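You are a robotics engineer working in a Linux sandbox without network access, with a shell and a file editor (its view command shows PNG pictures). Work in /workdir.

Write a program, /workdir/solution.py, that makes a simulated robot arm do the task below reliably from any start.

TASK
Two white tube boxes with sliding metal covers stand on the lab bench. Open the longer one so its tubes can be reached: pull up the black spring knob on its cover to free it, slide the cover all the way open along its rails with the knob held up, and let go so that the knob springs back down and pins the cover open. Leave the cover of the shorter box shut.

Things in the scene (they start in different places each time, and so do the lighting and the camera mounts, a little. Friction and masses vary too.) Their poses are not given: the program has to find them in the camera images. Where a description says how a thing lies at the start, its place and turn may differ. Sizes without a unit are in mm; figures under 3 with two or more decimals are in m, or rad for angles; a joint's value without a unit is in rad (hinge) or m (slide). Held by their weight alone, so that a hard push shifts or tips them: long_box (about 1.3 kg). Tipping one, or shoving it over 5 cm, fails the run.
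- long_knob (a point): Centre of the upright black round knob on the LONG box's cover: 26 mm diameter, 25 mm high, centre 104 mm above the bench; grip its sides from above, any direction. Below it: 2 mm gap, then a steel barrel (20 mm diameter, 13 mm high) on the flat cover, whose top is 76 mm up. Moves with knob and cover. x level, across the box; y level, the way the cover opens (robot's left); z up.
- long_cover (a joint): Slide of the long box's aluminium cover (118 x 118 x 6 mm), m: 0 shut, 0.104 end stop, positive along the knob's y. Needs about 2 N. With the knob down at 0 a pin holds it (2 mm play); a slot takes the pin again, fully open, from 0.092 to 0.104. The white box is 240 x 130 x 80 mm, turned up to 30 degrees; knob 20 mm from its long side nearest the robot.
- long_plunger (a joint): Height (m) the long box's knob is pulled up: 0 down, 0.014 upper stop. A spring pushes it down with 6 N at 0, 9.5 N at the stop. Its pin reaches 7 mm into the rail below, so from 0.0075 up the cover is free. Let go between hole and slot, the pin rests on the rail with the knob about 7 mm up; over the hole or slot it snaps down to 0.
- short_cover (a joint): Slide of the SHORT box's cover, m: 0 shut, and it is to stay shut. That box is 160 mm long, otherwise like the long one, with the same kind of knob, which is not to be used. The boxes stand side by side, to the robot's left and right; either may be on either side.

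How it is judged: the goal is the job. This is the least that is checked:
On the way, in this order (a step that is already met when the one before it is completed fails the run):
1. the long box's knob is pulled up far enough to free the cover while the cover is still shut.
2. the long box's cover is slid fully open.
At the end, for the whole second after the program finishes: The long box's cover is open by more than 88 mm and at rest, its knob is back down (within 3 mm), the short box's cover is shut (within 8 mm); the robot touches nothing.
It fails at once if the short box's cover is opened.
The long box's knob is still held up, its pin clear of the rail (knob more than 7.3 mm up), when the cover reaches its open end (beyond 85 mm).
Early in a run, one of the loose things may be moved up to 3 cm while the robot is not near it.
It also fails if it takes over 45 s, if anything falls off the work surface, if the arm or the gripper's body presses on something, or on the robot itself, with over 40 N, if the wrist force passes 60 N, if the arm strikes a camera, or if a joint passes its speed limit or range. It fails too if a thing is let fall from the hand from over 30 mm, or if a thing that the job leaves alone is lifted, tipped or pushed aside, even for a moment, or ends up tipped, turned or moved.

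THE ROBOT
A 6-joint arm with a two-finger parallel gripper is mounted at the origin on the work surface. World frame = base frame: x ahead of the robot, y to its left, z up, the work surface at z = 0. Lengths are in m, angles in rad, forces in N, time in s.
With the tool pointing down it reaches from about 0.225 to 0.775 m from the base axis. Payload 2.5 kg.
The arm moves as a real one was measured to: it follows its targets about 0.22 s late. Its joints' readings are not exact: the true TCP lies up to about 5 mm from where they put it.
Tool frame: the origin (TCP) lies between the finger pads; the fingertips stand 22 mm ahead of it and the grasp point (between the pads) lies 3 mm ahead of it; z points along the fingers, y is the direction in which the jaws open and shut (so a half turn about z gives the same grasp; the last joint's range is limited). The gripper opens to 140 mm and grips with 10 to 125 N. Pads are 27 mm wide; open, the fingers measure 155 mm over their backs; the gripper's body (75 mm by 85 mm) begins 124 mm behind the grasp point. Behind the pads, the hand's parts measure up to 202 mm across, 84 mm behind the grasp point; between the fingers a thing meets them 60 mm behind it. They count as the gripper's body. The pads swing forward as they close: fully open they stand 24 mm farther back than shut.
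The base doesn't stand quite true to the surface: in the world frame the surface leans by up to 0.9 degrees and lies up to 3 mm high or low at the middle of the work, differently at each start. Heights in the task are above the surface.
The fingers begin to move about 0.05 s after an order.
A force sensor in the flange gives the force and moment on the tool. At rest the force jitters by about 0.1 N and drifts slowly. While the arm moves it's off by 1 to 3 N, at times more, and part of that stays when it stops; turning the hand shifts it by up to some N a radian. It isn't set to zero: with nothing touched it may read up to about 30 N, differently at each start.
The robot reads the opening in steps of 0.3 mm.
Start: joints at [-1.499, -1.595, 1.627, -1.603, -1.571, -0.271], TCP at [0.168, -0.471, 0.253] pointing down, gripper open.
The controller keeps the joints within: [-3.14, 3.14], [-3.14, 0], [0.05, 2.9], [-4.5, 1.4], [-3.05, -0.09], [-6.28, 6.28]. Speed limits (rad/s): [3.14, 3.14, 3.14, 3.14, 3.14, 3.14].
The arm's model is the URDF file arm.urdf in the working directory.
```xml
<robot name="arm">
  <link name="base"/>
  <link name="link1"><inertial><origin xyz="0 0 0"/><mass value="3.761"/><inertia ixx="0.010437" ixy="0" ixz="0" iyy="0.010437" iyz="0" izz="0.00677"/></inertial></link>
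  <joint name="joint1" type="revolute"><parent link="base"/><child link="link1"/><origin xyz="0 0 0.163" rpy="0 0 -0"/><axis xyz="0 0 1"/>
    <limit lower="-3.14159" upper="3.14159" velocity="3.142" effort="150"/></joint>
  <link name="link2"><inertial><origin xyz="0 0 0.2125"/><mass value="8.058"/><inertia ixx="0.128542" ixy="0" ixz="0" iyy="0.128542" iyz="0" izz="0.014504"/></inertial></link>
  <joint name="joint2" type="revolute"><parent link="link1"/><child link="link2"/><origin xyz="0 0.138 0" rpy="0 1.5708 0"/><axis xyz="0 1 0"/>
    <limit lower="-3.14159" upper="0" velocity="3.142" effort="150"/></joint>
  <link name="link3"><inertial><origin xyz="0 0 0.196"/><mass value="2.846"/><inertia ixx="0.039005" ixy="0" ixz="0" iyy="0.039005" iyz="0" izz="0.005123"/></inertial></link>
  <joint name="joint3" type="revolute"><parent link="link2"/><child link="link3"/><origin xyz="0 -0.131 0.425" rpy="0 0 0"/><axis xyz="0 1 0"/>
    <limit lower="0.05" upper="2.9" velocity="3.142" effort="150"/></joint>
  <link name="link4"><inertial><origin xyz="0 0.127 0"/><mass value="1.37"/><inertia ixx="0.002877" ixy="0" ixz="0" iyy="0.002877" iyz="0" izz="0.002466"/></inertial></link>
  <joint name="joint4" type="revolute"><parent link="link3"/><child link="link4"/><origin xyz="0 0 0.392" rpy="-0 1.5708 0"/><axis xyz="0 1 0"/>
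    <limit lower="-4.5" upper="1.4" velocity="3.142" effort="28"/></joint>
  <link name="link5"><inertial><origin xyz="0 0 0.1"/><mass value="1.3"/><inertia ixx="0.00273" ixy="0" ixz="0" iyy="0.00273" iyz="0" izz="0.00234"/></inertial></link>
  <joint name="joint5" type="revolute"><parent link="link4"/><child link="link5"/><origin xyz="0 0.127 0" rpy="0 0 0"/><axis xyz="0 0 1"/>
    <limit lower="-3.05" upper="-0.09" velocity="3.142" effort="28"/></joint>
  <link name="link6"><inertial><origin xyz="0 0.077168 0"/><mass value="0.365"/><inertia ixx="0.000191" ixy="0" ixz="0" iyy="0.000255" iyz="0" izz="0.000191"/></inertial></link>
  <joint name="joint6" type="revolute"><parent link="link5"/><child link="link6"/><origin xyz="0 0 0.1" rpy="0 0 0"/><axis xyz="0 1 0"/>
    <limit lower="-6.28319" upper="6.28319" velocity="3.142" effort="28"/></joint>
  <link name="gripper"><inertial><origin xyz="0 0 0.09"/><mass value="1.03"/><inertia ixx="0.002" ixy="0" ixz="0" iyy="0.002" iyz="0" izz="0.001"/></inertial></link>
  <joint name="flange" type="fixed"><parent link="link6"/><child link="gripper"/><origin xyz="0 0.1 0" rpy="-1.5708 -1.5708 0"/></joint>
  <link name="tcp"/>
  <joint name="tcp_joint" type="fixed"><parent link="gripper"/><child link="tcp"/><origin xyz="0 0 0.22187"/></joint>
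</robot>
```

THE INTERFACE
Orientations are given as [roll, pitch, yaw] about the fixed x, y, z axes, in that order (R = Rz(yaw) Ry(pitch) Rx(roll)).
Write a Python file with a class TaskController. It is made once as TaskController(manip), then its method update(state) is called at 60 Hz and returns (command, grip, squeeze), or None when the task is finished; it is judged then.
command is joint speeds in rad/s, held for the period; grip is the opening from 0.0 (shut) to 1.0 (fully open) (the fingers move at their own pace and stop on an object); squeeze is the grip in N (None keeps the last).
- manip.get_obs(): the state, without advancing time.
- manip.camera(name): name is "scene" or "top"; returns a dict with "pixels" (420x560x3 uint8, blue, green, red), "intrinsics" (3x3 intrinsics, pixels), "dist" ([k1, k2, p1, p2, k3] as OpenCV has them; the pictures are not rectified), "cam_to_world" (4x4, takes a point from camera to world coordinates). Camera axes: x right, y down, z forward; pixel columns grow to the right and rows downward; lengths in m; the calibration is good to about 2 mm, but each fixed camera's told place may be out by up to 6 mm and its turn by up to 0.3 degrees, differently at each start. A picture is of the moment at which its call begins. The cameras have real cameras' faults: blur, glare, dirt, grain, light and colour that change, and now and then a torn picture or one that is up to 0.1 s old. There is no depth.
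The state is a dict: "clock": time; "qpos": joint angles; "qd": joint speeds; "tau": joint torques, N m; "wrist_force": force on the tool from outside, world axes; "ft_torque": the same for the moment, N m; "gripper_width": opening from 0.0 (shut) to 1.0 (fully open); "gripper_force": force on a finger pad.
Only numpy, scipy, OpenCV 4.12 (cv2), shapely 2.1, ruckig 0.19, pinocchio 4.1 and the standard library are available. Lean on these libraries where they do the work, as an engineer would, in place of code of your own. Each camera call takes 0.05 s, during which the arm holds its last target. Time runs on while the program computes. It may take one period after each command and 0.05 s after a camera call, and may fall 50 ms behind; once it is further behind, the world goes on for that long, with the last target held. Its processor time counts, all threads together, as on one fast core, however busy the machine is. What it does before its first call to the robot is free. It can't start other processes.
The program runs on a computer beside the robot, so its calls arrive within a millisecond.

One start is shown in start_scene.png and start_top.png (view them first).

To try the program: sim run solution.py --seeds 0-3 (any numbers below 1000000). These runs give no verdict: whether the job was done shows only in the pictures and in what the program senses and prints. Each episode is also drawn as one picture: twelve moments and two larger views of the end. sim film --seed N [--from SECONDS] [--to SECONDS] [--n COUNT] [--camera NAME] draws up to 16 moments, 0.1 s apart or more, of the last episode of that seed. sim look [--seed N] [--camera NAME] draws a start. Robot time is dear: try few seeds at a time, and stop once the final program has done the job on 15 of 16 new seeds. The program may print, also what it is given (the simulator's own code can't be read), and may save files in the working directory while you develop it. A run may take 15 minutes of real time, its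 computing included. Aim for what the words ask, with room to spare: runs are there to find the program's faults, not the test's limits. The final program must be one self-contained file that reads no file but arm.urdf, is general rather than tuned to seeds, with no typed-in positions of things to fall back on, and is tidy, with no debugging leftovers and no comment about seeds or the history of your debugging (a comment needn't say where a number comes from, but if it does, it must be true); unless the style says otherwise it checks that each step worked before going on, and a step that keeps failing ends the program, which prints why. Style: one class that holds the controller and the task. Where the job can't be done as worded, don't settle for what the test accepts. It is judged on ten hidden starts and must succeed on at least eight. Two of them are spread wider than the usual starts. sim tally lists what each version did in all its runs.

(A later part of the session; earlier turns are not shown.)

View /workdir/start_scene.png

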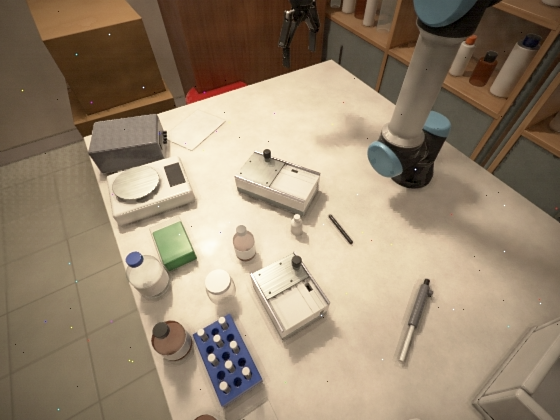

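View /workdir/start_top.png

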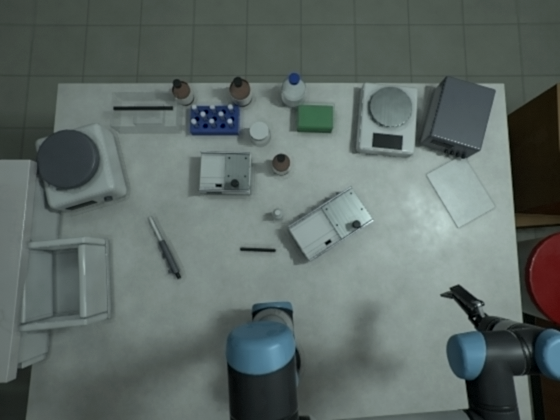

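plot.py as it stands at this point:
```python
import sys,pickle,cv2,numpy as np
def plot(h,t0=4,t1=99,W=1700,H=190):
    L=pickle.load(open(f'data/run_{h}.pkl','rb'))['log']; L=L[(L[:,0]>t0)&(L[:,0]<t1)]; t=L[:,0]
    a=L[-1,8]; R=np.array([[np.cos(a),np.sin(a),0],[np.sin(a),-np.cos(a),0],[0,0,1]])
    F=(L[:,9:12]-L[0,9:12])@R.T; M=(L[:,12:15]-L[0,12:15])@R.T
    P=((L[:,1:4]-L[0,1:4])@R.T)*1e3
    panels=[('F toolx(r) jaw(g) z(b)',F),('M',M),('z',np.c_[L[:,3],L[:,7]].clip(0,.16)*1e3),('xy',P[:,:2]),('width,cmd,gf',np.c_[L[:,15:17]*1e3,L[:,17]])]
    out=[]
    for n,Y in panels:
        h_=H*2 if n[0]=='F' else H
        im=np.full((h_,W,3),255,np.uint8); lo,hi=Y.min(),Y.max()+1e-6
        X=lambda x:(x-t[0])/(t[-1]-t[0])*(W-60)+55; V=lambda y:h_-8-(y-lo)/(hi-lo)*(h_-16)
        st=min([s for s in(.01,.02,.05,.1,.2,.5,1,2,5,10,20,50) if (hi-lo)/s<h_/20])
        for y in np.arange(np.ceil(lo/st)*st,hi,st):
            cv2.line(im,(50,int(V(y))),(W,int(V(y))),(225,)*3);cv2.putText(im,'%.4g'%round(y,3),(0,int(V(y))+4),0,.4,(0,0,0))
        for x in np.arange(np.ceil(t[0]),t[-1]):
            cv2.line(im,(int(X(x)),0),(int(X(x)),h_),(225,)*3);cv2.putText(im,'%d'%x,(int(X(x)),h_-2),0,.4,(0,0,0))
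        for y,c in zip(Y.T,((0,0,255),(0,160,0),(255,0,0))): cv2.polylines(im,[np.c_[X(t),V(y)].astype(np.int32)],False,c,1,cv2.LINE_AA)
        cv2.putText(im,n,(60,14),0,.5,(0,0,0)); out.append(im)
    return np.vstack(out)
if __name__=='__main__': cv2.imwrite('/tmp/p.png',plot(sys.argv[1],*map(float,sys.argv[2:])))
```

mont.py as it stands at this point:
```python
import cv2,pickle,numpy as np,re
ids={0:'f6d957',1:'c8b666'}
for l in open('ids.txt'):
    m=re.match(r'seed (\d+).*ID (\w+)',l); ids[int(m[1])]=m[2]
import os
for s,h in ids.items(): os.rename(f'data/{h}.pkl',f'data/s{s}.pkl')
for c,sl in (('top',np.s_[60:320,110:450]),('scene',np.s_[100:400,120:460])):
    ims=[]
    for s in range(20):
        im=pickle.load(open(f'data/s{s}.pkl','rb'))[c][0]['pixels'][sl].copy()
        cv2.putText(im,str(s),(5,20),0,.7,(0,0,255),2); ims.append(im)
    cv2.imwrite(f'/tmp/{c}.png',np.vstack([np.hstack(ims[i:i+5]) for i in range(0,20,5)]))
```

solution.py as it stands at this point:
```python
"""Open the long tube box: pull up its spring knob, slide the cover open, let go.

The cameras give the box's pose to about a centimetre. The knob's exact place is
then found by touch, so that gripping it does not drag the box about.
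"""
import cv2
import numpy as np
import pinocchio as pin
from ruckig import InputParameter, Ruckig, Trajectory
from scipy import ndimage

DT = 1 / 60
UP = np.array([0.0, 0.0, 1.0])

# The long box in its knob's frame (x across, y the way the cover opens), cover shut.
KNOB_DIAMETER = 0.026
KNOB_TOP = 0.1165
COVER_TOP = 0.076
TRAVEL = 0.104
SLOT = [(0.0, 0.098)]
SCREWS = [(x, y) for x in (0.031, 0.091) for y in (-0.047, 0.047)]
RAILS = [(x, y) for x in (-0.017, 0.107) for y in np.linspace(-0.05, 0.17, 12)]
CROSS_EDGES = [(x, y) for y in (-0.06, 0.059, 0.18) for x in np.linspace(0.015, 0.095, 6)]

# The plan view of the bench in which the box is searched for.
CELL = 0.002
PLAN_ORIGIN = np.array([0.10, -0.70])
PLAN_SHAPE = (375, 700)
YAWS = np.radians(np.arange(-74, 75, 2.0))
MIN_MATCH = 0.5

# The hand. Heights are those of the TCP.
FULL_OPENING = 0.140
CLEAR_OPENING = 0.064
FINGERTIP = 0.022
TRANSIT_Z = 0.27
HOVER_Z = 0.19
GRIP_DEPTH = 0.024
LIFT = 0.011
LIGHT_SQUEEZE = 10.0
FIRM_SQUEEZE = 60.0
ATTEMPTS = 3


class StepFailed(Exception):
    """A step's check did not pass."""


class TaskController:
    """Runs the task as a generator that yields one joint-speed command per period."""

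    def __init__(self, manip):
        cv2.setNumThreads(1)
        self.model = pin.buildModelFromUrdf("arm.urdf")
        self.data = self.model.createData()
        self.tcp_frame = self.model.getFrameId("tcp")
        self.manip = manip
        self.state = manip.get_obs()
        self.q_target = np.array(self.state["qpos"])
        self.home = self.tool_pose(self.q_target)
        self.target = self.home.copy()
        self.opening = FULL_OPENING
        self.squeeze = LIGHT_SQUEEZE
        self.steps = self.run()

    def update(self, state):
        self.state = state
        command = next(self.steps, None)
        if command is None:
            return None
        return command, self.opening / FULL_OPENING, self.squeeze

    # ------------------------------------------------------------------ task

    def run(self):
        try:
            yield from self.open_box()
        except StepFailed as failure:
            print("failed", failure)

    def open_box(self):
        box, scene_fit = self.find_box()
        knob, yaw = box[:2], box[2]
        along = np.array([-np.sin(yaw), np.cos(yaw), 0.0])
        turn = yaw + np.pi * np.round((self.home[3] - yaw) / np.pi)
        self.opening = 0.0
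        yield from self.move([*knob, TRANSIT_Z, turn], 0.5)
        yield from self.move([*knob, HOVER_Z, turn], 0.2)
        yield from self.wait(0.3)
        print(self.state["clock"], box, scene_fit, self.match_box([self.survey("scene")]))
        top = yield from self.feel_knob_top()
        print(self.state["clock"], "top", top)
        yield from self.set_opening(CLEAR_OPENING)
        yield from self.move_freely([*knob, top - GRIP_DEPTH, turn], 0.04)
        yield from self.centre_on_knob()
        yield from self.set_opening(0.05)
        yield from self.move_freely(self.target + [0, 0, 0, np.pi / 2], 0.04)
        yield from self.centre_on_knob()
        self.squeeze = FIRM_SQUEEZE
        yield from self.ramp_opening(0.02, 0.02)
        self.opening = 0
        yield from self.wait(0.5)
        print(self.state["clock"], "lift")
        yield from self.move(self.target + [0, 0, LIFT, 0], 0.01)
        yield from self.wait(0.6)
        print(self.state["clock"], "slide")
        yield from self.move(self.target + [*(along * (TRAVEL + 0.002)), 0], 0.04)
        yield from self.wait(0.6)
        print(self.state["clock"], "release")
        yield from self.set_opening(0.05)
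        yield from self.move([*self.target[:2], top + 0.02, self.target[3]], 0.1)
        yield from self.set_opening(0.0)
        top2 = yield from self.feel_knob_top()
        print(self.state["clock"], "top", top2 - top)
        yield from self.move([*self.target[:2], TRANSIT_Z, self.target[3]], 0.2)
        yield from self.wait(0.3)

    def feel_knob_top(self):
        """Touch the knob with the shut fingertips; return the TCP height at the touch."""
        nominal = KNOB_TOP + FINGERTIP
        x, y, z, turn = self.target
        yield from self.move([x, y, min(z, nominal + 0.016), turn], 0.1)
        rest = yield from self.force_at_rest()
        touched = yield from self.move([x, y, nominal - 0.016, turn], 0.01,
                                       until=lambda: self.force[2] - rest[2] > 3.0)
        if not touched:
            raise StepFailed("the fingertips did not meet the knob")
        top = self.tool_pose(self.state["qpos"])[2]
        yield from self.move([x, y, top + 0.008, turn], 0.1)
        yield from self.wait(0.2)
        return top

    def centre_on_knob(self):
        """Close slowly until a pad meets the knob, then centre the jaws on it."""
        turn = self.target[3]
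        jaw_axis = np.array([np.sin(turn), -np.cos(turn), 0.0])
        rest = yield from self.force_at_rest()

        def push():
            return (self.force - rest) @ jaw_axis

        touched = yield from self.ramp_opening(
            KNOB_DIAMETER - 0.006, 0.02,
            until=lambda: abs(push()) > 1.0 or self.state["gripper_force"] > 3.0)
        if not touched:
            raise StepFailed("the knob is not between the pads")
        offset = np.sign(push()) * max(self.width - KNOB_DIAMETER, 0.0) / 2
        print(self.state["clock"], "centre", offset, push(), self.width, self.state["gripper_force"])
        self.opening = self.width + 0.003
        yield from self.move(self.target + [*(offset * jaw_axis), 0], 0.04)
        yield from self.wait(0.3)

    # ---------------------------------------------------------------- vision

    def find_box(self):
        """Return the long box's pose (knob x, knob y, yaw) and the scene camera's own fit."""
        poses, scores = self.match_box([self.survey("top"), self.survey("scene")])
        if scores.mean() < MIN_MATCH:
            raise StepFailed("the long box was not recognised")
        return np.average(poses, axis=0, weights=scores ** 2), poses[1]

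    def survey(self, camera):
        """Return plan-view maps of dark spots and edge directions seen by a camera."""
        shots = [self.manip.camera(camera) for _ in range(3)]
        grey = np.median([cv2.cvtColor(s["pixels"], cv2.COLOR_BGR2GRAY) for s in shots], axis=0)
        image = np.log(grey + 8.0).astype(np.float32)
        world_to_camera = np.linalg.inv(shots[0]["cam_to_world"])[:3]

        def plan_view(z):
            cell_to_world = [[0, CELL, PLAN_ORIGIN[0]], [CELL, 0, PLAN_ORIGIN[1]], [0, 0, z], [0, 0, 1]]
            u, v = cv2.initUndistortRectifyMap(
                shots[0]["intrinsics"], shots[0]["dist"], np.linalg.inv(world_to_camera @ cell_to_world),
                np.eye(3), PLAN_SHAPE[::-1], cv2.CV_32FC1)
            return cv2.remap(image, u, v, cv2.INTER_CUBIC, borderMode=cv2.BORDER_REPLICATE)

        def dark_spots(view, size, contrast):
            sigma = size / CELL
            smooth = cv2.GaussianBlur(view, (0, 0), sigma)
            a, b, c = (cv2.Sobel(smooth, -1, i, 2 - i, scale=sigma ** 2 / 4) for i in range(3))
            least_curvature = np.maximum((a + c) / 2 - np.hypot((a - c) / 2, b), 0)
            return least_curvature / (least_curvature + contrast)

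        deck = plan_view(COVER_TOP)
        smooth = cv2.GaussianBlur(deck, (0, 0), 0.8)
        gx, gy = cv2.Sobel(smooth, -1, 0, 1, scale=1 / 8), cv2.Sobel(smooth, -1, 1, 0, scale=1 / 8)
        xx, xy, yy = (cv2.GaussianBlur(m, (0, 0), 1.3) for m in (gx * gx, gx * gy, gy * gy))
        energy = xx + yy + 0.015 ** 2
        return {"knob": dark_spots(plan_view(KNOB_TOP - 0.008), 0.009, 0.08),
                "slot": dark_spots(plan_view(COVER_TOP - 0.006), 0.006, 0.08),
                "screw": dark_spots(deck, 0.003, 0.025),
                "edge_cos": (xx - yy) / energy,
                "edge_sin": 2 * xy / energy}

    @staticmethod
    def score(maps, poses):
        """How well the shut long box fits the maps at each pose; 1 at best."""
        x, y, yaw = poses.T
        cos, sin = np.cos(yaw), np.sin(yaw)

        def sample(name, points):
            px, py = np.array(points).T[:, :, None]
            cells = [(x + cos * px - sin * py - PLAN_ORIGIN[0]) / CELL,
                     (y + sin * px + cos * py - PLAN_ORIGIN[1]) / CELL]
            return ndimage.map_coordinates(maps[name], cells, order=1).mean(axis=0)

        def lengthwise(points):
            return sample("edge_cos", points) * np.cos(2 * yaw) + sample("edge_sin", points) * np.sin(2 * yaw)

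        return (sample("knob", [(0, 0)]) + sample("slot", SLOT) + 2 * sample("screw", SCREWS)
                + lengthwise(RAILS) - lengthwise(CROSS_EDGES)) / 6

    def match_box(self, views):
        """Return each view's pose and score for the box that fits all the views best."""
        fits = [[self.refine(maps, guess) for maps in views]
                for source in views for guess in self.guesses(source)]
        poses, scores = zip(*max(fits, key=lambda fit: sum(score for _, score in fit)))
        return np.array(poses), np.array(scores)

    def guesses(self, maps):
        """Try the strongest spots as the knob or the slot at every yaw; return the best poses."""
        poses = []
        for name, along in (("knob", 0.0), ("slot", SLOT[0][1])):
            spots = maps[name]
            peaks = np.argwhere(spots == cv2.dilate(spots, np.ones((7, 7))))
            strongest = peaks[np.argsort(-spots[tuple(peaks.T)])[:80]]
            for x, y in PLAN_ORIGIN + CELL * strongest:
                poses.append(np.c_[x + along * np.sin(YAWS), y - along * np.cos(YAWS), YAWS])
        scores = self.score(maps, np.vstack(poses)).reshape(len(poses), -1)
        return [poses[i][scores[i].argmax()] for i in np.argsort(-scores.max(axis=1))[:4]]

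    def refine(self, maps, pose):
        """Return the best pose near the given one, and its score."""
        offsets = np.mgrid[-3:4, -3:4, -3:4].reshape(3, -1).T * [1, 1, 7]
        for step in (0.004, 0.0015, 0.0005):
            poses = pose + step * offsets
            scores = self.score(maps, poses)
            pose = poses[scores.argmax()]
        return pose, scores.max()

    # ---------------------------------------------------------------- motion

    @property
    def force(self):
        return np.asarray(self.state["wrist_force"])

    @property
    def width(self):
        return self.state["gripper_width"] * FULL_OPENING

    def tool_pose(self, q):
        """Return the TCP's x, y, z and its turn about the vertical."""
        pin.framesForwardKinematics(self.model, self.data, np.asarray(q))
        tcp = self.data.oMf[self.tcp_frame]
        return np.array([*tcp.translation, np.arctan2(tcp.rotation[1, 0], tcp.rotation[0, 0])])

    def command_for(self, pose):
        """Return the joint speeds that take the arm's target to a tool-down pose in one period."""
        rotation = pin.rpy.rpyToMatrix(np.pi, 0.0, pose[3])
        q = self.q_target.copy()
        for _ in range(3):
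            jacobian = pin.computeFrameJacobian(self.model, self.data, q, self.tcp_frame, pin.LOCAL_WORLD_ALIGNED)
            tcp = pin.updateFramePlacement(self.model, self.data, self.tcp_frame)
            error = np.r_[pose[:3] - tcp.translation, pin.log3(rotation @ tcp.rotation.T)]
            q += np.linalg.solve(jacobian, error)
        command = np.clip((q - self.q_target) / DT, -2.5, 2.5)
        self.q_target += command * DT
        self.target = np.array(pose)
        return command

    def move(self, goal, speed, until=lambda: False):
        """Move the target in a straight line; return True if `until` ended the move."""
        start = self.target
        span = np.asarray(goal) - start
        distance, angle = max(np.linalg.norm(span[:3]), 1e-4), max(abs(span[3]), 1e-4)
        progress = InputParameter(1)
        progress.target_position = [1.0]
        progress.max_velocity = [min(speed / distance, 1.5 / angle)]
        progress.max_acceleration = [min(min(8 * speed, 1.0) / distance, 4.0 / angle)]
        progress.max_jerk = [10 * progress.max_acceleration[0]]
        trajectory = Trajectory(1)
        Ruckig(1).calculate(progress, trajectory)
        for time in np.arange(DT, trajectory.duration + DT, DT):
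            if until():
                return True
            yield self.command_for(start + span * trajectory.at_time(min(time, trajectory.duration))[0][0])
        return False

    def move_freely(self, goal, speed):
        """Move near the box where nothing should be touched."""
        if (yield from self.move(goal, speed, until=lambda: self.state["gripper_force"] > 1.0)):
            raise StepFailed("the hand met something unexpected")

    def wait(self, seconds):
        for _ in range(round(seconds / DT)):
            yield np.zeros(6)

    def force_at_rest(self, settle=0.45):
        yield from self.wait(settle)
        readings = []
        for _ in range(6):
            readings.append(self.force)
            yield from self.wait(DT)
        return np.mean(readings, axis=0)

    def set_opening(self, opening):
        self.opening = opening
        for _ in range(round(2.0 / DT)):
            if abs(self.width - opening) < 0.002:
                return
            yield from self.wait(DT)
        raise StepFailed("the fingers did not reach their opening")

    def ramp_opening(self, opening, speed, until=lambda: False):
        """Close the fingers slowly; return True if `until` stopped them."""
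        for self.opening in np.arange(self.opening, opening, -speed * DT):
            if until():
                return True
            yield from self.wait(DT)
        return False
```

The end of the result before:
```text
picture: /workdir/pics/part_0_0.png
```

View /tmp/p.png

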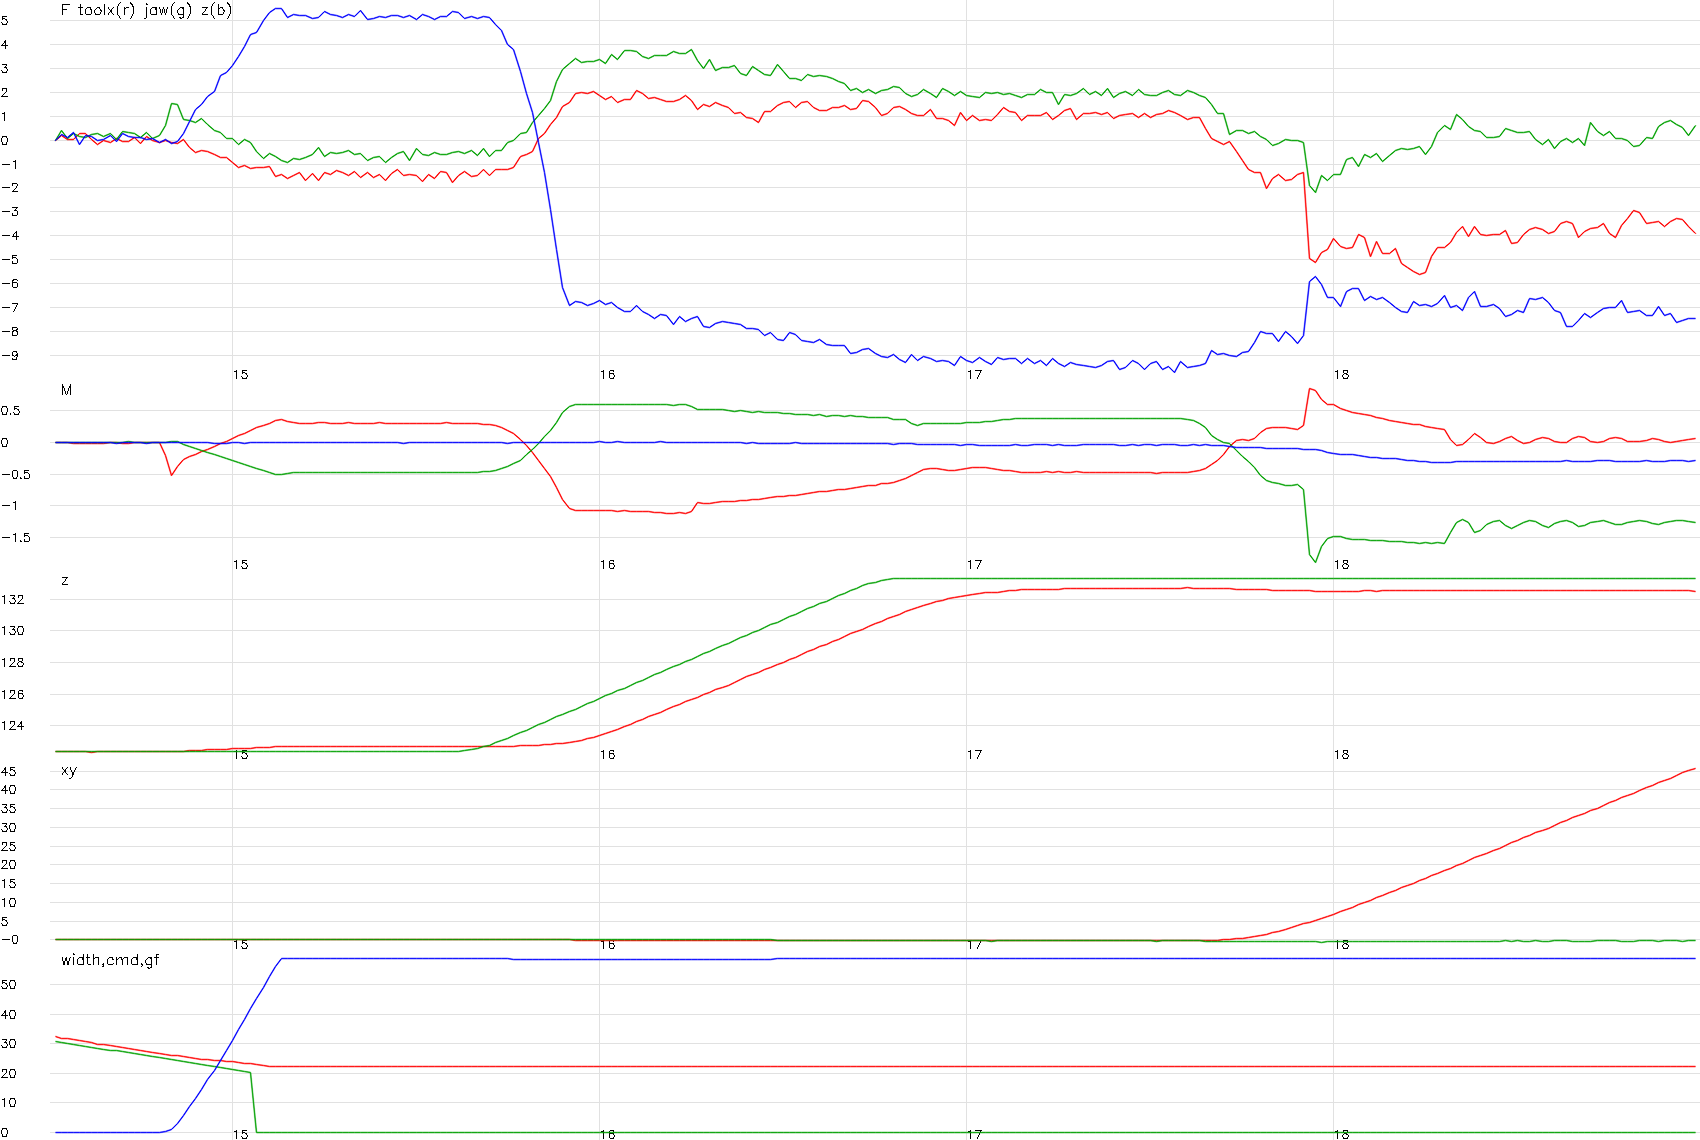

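```bash
cd /workdir; python3 - <<'E'
s=open('solution.py').read()
a=s.index('        print(self.state["clock"], "lift")'); b=s.index('    def feel_knob_top')
s=s[:a]+'''        print(self.state["clock"], "lift")
        yield from self.move(self.target + [0, 0, .026, 0], 0.006)
        yield from self.wait(0.8)
        yield from self.move(self.target + [0, 0, -.026, 0], 0.006)
        yield from self.wait(0.5)
        yield from self.set_opening(0.05)
        yield from self.wait(0.3)

'''+s[b:]
s=s.replace('FIRM_SQUEEZE = 60.0','FIRM_SQUEEZE = 120.0').replace('GRIP_DEPTH = 0.024','GRIP_DEPTH = 0.028')
open('dev.py','w').write(s+open('wrap.txt').read())
p=open('plot.py').read()
p=p.replace("('M',M)","('M at knob',np.c_[M[:,0]+.305*F[:,1],M[:,1]-.305*F[:,0],M[:,2]]),('M/L',np.c_[M[:,1],-M[:,0]]/.305)")
open('plot.py','w').write(p)
E
sim run dev.py --seeds 0-1; python3 plot.py f6d957 13; cp /tmp/p.png /tmp/q.png; python3 plot.py c8b666 12.5
```

View /tmp/q.png

View /tmp/p.png

```text
seed 0: stopped at 25.03 s: the force at the wrist passed 60 N (25.03 s, 0.15 s of it while the program computed)
  peaks (forces smoothed over 0.04 s; joint_speed as a share of its limit): {'wrist_N': 60.51, 'joint_speed': 0.47}
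  printed:
    3.45 [ 0.49708243  0.13209767 -0.5773891 ] [ 0.49206791  0.12989129 -0.58300536] (array([[ 0.4921991 ,  0.12925432, -0.57941195]]), array([0.79600194]))
    6.4167 top 0.14634902590988708
    9.9333 centre -0.0046505 -1.074386738307757 0.035301 0.553957939700922
    13.7667 centre 0.003072 1.0811065347470898 0.032144 0.59020312713983
    15.65 lift
seed 1: ran (27.25 s, 0.13 s of it while the program computed)
  peaks (forces smoothed over 0.04 s; joint_speed as a share of its limit): {'wrist_N': 50.04, 'joint_speed': 0.68}
  printed:
    2.9333 [ 0.51748581 -0.3819871   0.42042629] [ 0.52171145 -0.38436402  0.42597244] (array([[ 0.52171145, -0.38436402,  0.42247244]]), array([0.70363296]))
    6.2667 top 0.14270508198879195
    9.25 centre -0.009959999999999998 -1.0305383446163927 0.045919999999999996 0.5411887841546559
    13.35 centre 0.0004889999999999999 1.51955631088151 0.026978 0.8738297453237465
    14.8333 lift
    ID c8b666
seed 0 drawn, picture: /workdir/pics/film_24_0.png
seed 1 drawn, picture: /workdir/pics/film_24_1.png
2 run
```

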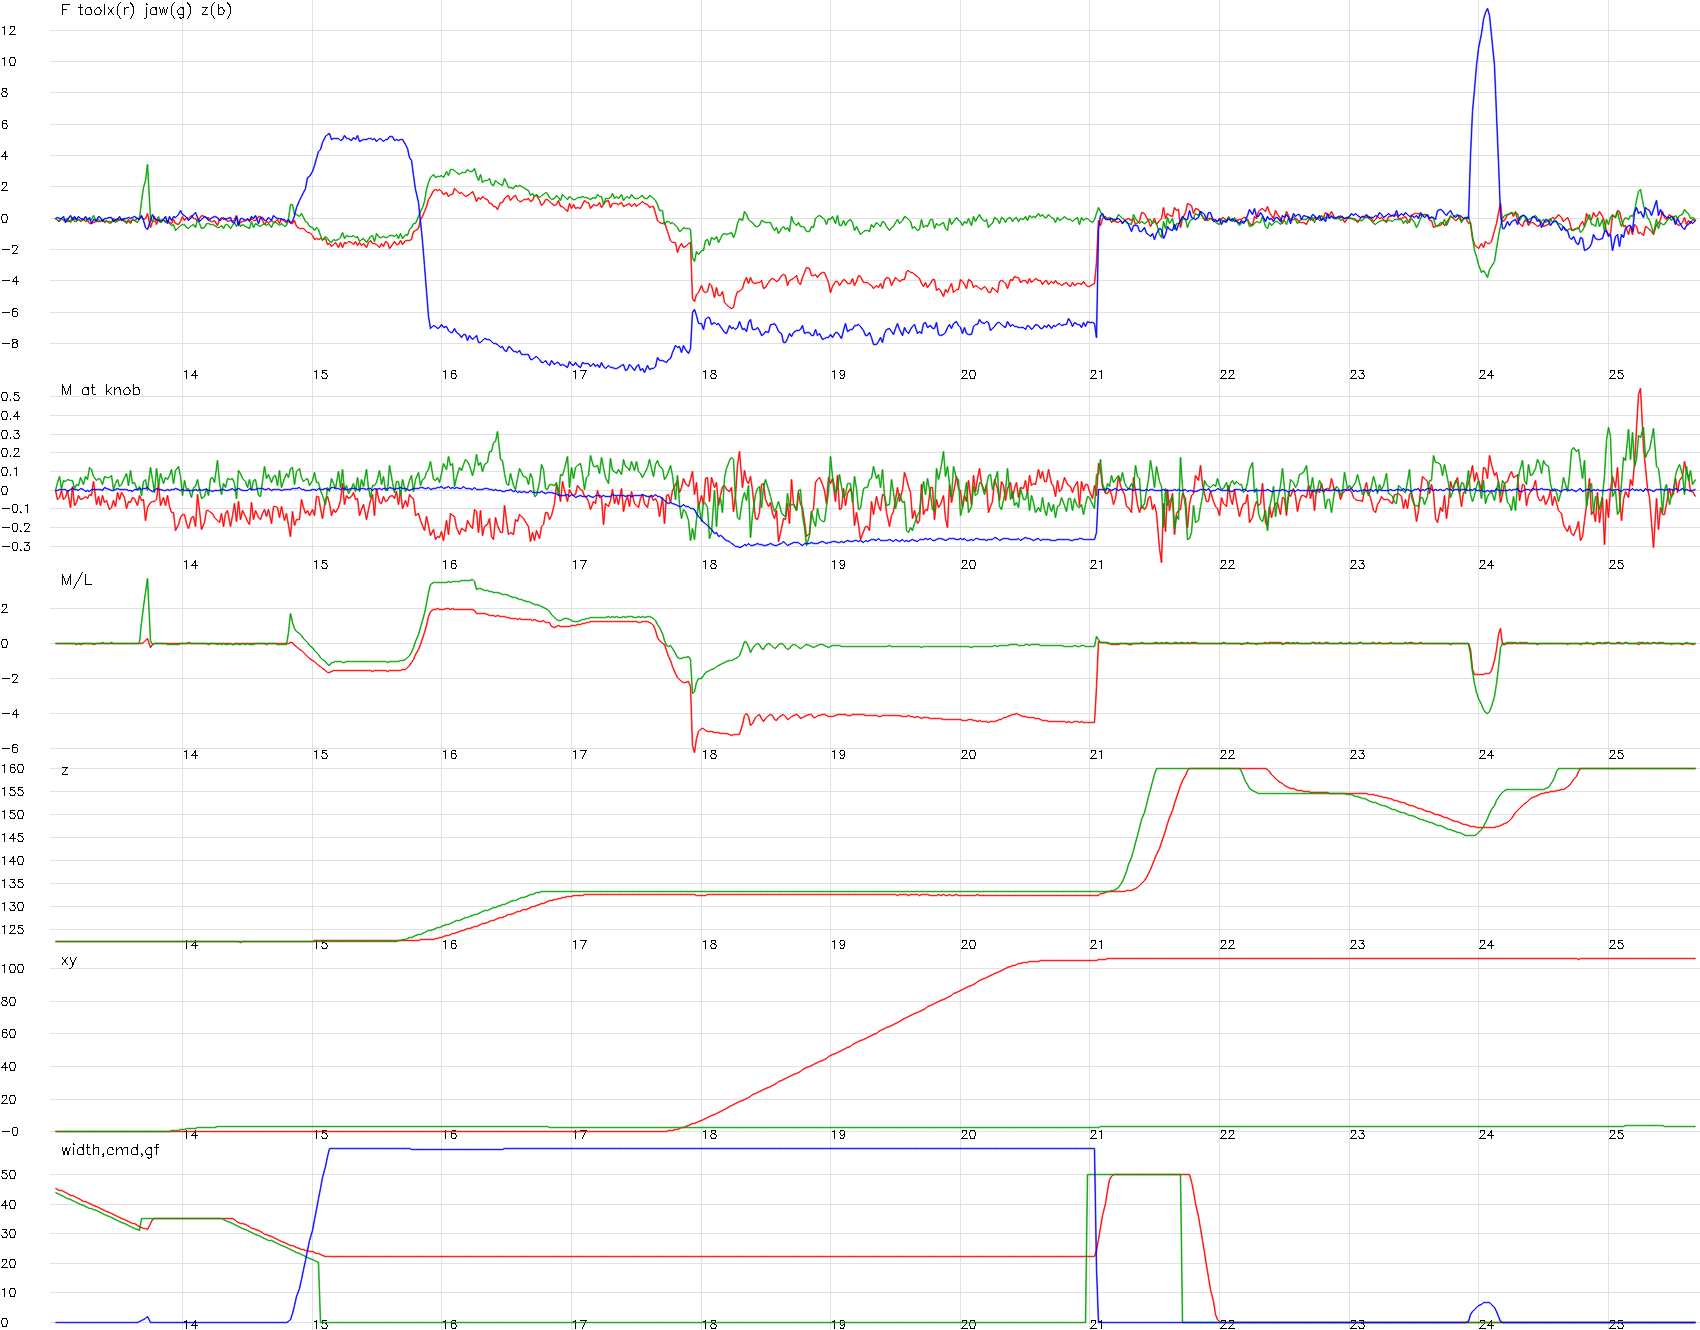

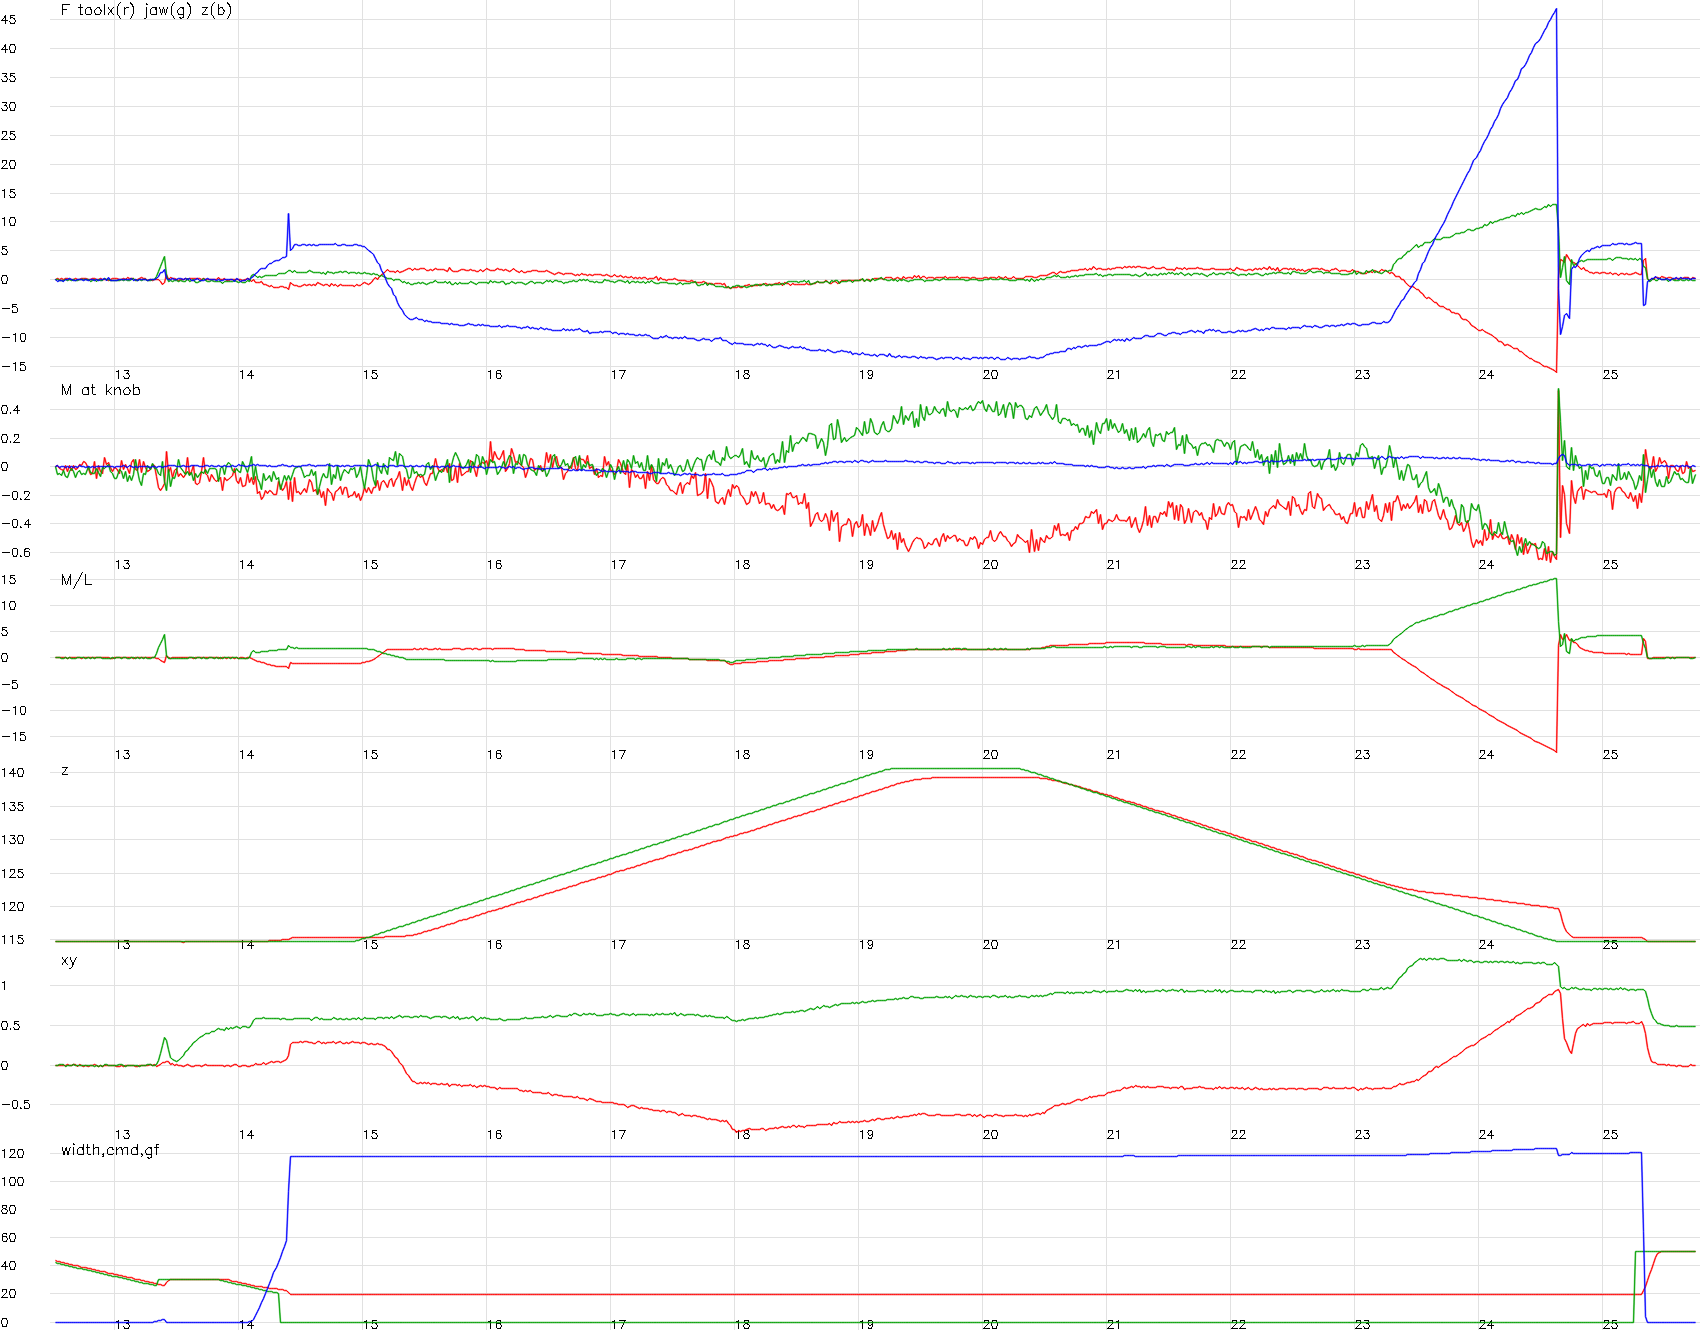

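```bash
cd /workdir; python3 - <<'E'
s=open('solution.py').read()
a=s.index('        print(self.state["clock"], "lift")'); b=s.index('    def feel_knob_top')
s=s[:a]+'''        print(self.state["clock"], "lift")
        across = np.cross(along, UP)
        lean0 = 0.04 * across - 0.03 * along
        lean1 = -0.03 * along
        yield from self.move(self.target + [0, 0, LIFT, 0, *lean0[:2]], 0.01)
        yield from self.wait(0.5)
        print(self.state["clock"], "slide")
        yield from self.move(self.target + [*(along * (TRAVEL + 0.004)), 0, *(lean1-lean0)[:2]], 0.03, until=lambda: -np.cross(UP, self.state["ft_torque"] - m0) @ along / -0.305 < -4.5 * 1e9)
        yield from self.wait(0.6)
        print(self.state["clock"], "release")
        yield from self.set_opening(0.05)
        yield from self.move([*self.target[:2], top + 0.02, self.target[3], 0, 0], 0.1)
        yield from self.set_opening(0.0)
        top2 = yield from self.feel_knob_top()
        print(self.state["clock"], "top", top2 - top)
        yield from self.move([*self.target[:2], TRANSIT_Z, self.target[3]], 0.2)
        yield from self.wait(0.3)

'''+s[b:]
s=s.replace(", until=lambda: -np.cross(UP, self.state[\"ft_torque\"] - m0) @ along / -0.305 < -4.5 * 1e9","")
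s=s.replace('FIRM_SQUEEZE = 60.0','FIRM_SQUEEZE = 110.0').replace('GRIP_DEPTH = 0.024','GRIP_DEPTH = 0.027').replace('LIFT = 0.011','LIFT = 0.013')
s=s.replace("self.target = self.home.copy()","self.target = np.r_[self.home, 0, 0]")
s=s.replace("x, y, z, turn = self.target","x, y, z, turn = self.target[:4]").replace("[0, 0, 0, np.pi / 2]","[0, 0, 0, np.pi / 2, 0, 0]").replace("[*(offset * jaw_axis), 0]","[*(offset * jaw_axis), 0, 0, 0]")
s=s.replace("span = np.asarray(goal) - start","span = np.r_[goal, 0, 0][:6] - start")
s=s.replace("rotation = pin.rpy.rpyToMatrix(np.pi, 0.0, pose[3])","rotation = pin.exp3(np.r_[pose[4:], 0.0]) @ pin.rpy.rpyToMatrix(np.pi, 0.0, pose[3])")
w=open('wrap.txt').read().replace("s.target,","s.target[:4],"); open('wrap.txt','w').write(w)
open('solution.py','w').write(s)
open('dev.py','w').write(s+w)
E
cat > multi.py <<'E'
import sys,re,pickle,cv2,numpy as np
ids={0:'f6d957',1:'c8b666'}
for l in open('ids.txt'):
    m=re.match(r'seed (\d+).*ID (\w+)',l)
    if m: ids[int(m[1])]=m[2]
out=[]
for s in map(int,sys.argv[1:]):
    d=pickle.load(open(f'data/run_{ids[s]}.pkl','rb')); L=d['log']
    g=np.nonzero(L[:,17]>40)[0]; L=L[g[0]-30:g[-1]+20]; t=L[:,0]
    a=L[0,8]; R=np.array([[np.cos(a),np.sin(a),0],[np.sin(a),-np.cos(a),0],[0,0,1]])
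    F=(L[:,9:12]-L[:8,9:12].mean(0))@R.T; M=(L[:,12:15]-L[:8,12:15].mean(0))@R.T; P=(L[:,1:4]-L[0,1:4])@R.T*1e3
    W,H=900,440; im=np.full((H,W,3),255,np.uint8); X=lambda x:(x-t[0])/(t[-1]-t[0])*(W-30)+25; V=lambda y:H-(y+13)/27*H
    for y in range(-12,14,2): cv2.line(im,(25,int(V(y))),(W,int(V(y))),(225,)*3);cv2.putText(im,str(y),(0,int(V(y))+4),0,.4,(0,0,0))
    for x in range(int(t[0])+1,int(t[-1])+1): cv2.putText(im,str(x),(int(X(x)),H-3),0,.4,(0,0,0))
    for y,c in ((F[:,0],(180,180,255)),(F[:,1],(170,230,170)),(M[:,1]/.305,(0,0,255)),(-M[:,0]/.305,(0,150,0)),(F[:,2],(255,0,0)),(M[:,2]*10,(255,0,255)),(P[:,0]/10,(0,0,0)),(P[:,2],(0,160,255))):
        cv2.polylines(im,[np.c_[X(t),V(y)].astype(np.int32)],False,c,1,cv2.LINE_AA)
    cv2.putText(im,f'seed {s}',(40,20),0,.6,(0,0,0))
    out.append(im)
if len(out)%2: out.append(out[-1]*0)
cv2.imwrite('/tmp/p.png',np.vstack([np.hstack(out[i:i+2]) for i in range(0,len(out),2)]))
E
sim run dev.py --seeds 0-3; python3 multi.py 0 1 2 3
```

View /tmp/p.png

```text
seed 0: ran (28.33 s, 0.2 s of it while the program computed)
  peaks (forces smoothed over 0.04 s; joint_speed as a share of its limit): {'wrist_N': 16.66, 'joint_speed': 0.47}
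  printed:
    3.45 [ 0.49708243  0.13209767 -0.5773891 ] [ 0.49206791  0.12989129 -0.58300536] (array([[ 0.4921991 ,  0.12925432, -0.57941195]]), array([0.79600194]))
    6.4667 top 0.14634902590988708
    9.95 centre -0.0046505 -1.2213750570073267 0.035301 0.553374051960418
    13.7833 centre 0.003072 1.1459785225849386 0.032144 0.5799076200310083
    15.6667 lift
    17.7 slide
    22.1333 release
    25.65 top 0.0010246733082318604
    ID f6d957
seed 1: ran (27.98 s, 0.18 s of it while the program computed)
  peaks (forces smoothed over 0.04 s; joint_speed as a share of its limit): {'wrist_N': 14.21, 'joint_speed': 0.68}
  printed:
    2.9333 [ 0.51748581 -0.3819871   0.42042629] [ 0.52171145 -0.38436402  0.42597244] (array([[ 0.52171145, -0.38436402,  0.42247244]]), array([0.70363296]))
    6.3167 top 0.14270508198879195
    9.2833 centre -0.0098165 -1.4933750600822175 0.045633 0.7263638183576404
    13.3833 centre 0.0004889999999999999 1.5656896128070998 0.026978 0.8606586926907767
    14.8667 lift
    16.9 slide
    21.3333 release
    25.2833 top 5.107260225489796e-05
    ID c8b666
seed 2: ran (28.95 s, 0.2 s of it while the program computed)
  peaks (forces smoothed over 0.04 s; joint_speed as a share of its limit): {'wrist_N': 16.61, 'joint_speed': 0.47}
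  printed:
    3.6667 [ 0.48767095  0.25542298 -0.33674835] [ 0.48298203  0.25641012 -0.33156585] (array([[ 0.483     ,  0.256     , -0.32825268]]), array([0.75897286]))
    6.85 top 0.14473644134149483
    10.65 centre 0.0013500000000000005 1.5509715807421922 0.0287 0.8070119917101692
    14.5667 centre 0.0012064999999999992 1.2716437728012364 0.028412999999999997 0.620757879478333
    16.1833 lift
    18.2167 slide
    22.65 release
    26.2667 top 0.0014983736224101207
    ID 71fc77
seed 3: ran (29.5 s, 0.22 s of it while the program computed)
  peaks (forces smoothed over 0.04 s; joint_speed as a share of its limit): {'wrist_N': 16.18, 'joint_speed': 0.47}
  printed:
    2.7833 [ 0.43559604 -0.38448526  0.02305744] [ 0.43707985 -0.3794403   0.01059341] (array([[ 0.43707985, -0.3794403 ,  0.01059341]]), array([0.65613356]))
    6.6667 top 0.1379150813801982
    10.4667 centre 0.0013500000000000005 1.1313562053503545 0.0287 0.638250618139864
    14.4333 centre 0.0007760000000000006 1.581056768836754 0.027552 0.6342950755788479
    15.9667 lift
    18.0 slide
    22.4333 release
    26.7667 top 0.000136547160036804
    ID 6f144b
seed 0 drawn, picture: /workdir/pics/film_28_0.png
seed 1 drawn, picture: /workdir/pics/film_28_1.png
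seed 2 drawn, picture: /workdir/pics/film_28_2.png
seed 3 drawn, picture: /workdir/pics/film_28_3.png
4 run
```

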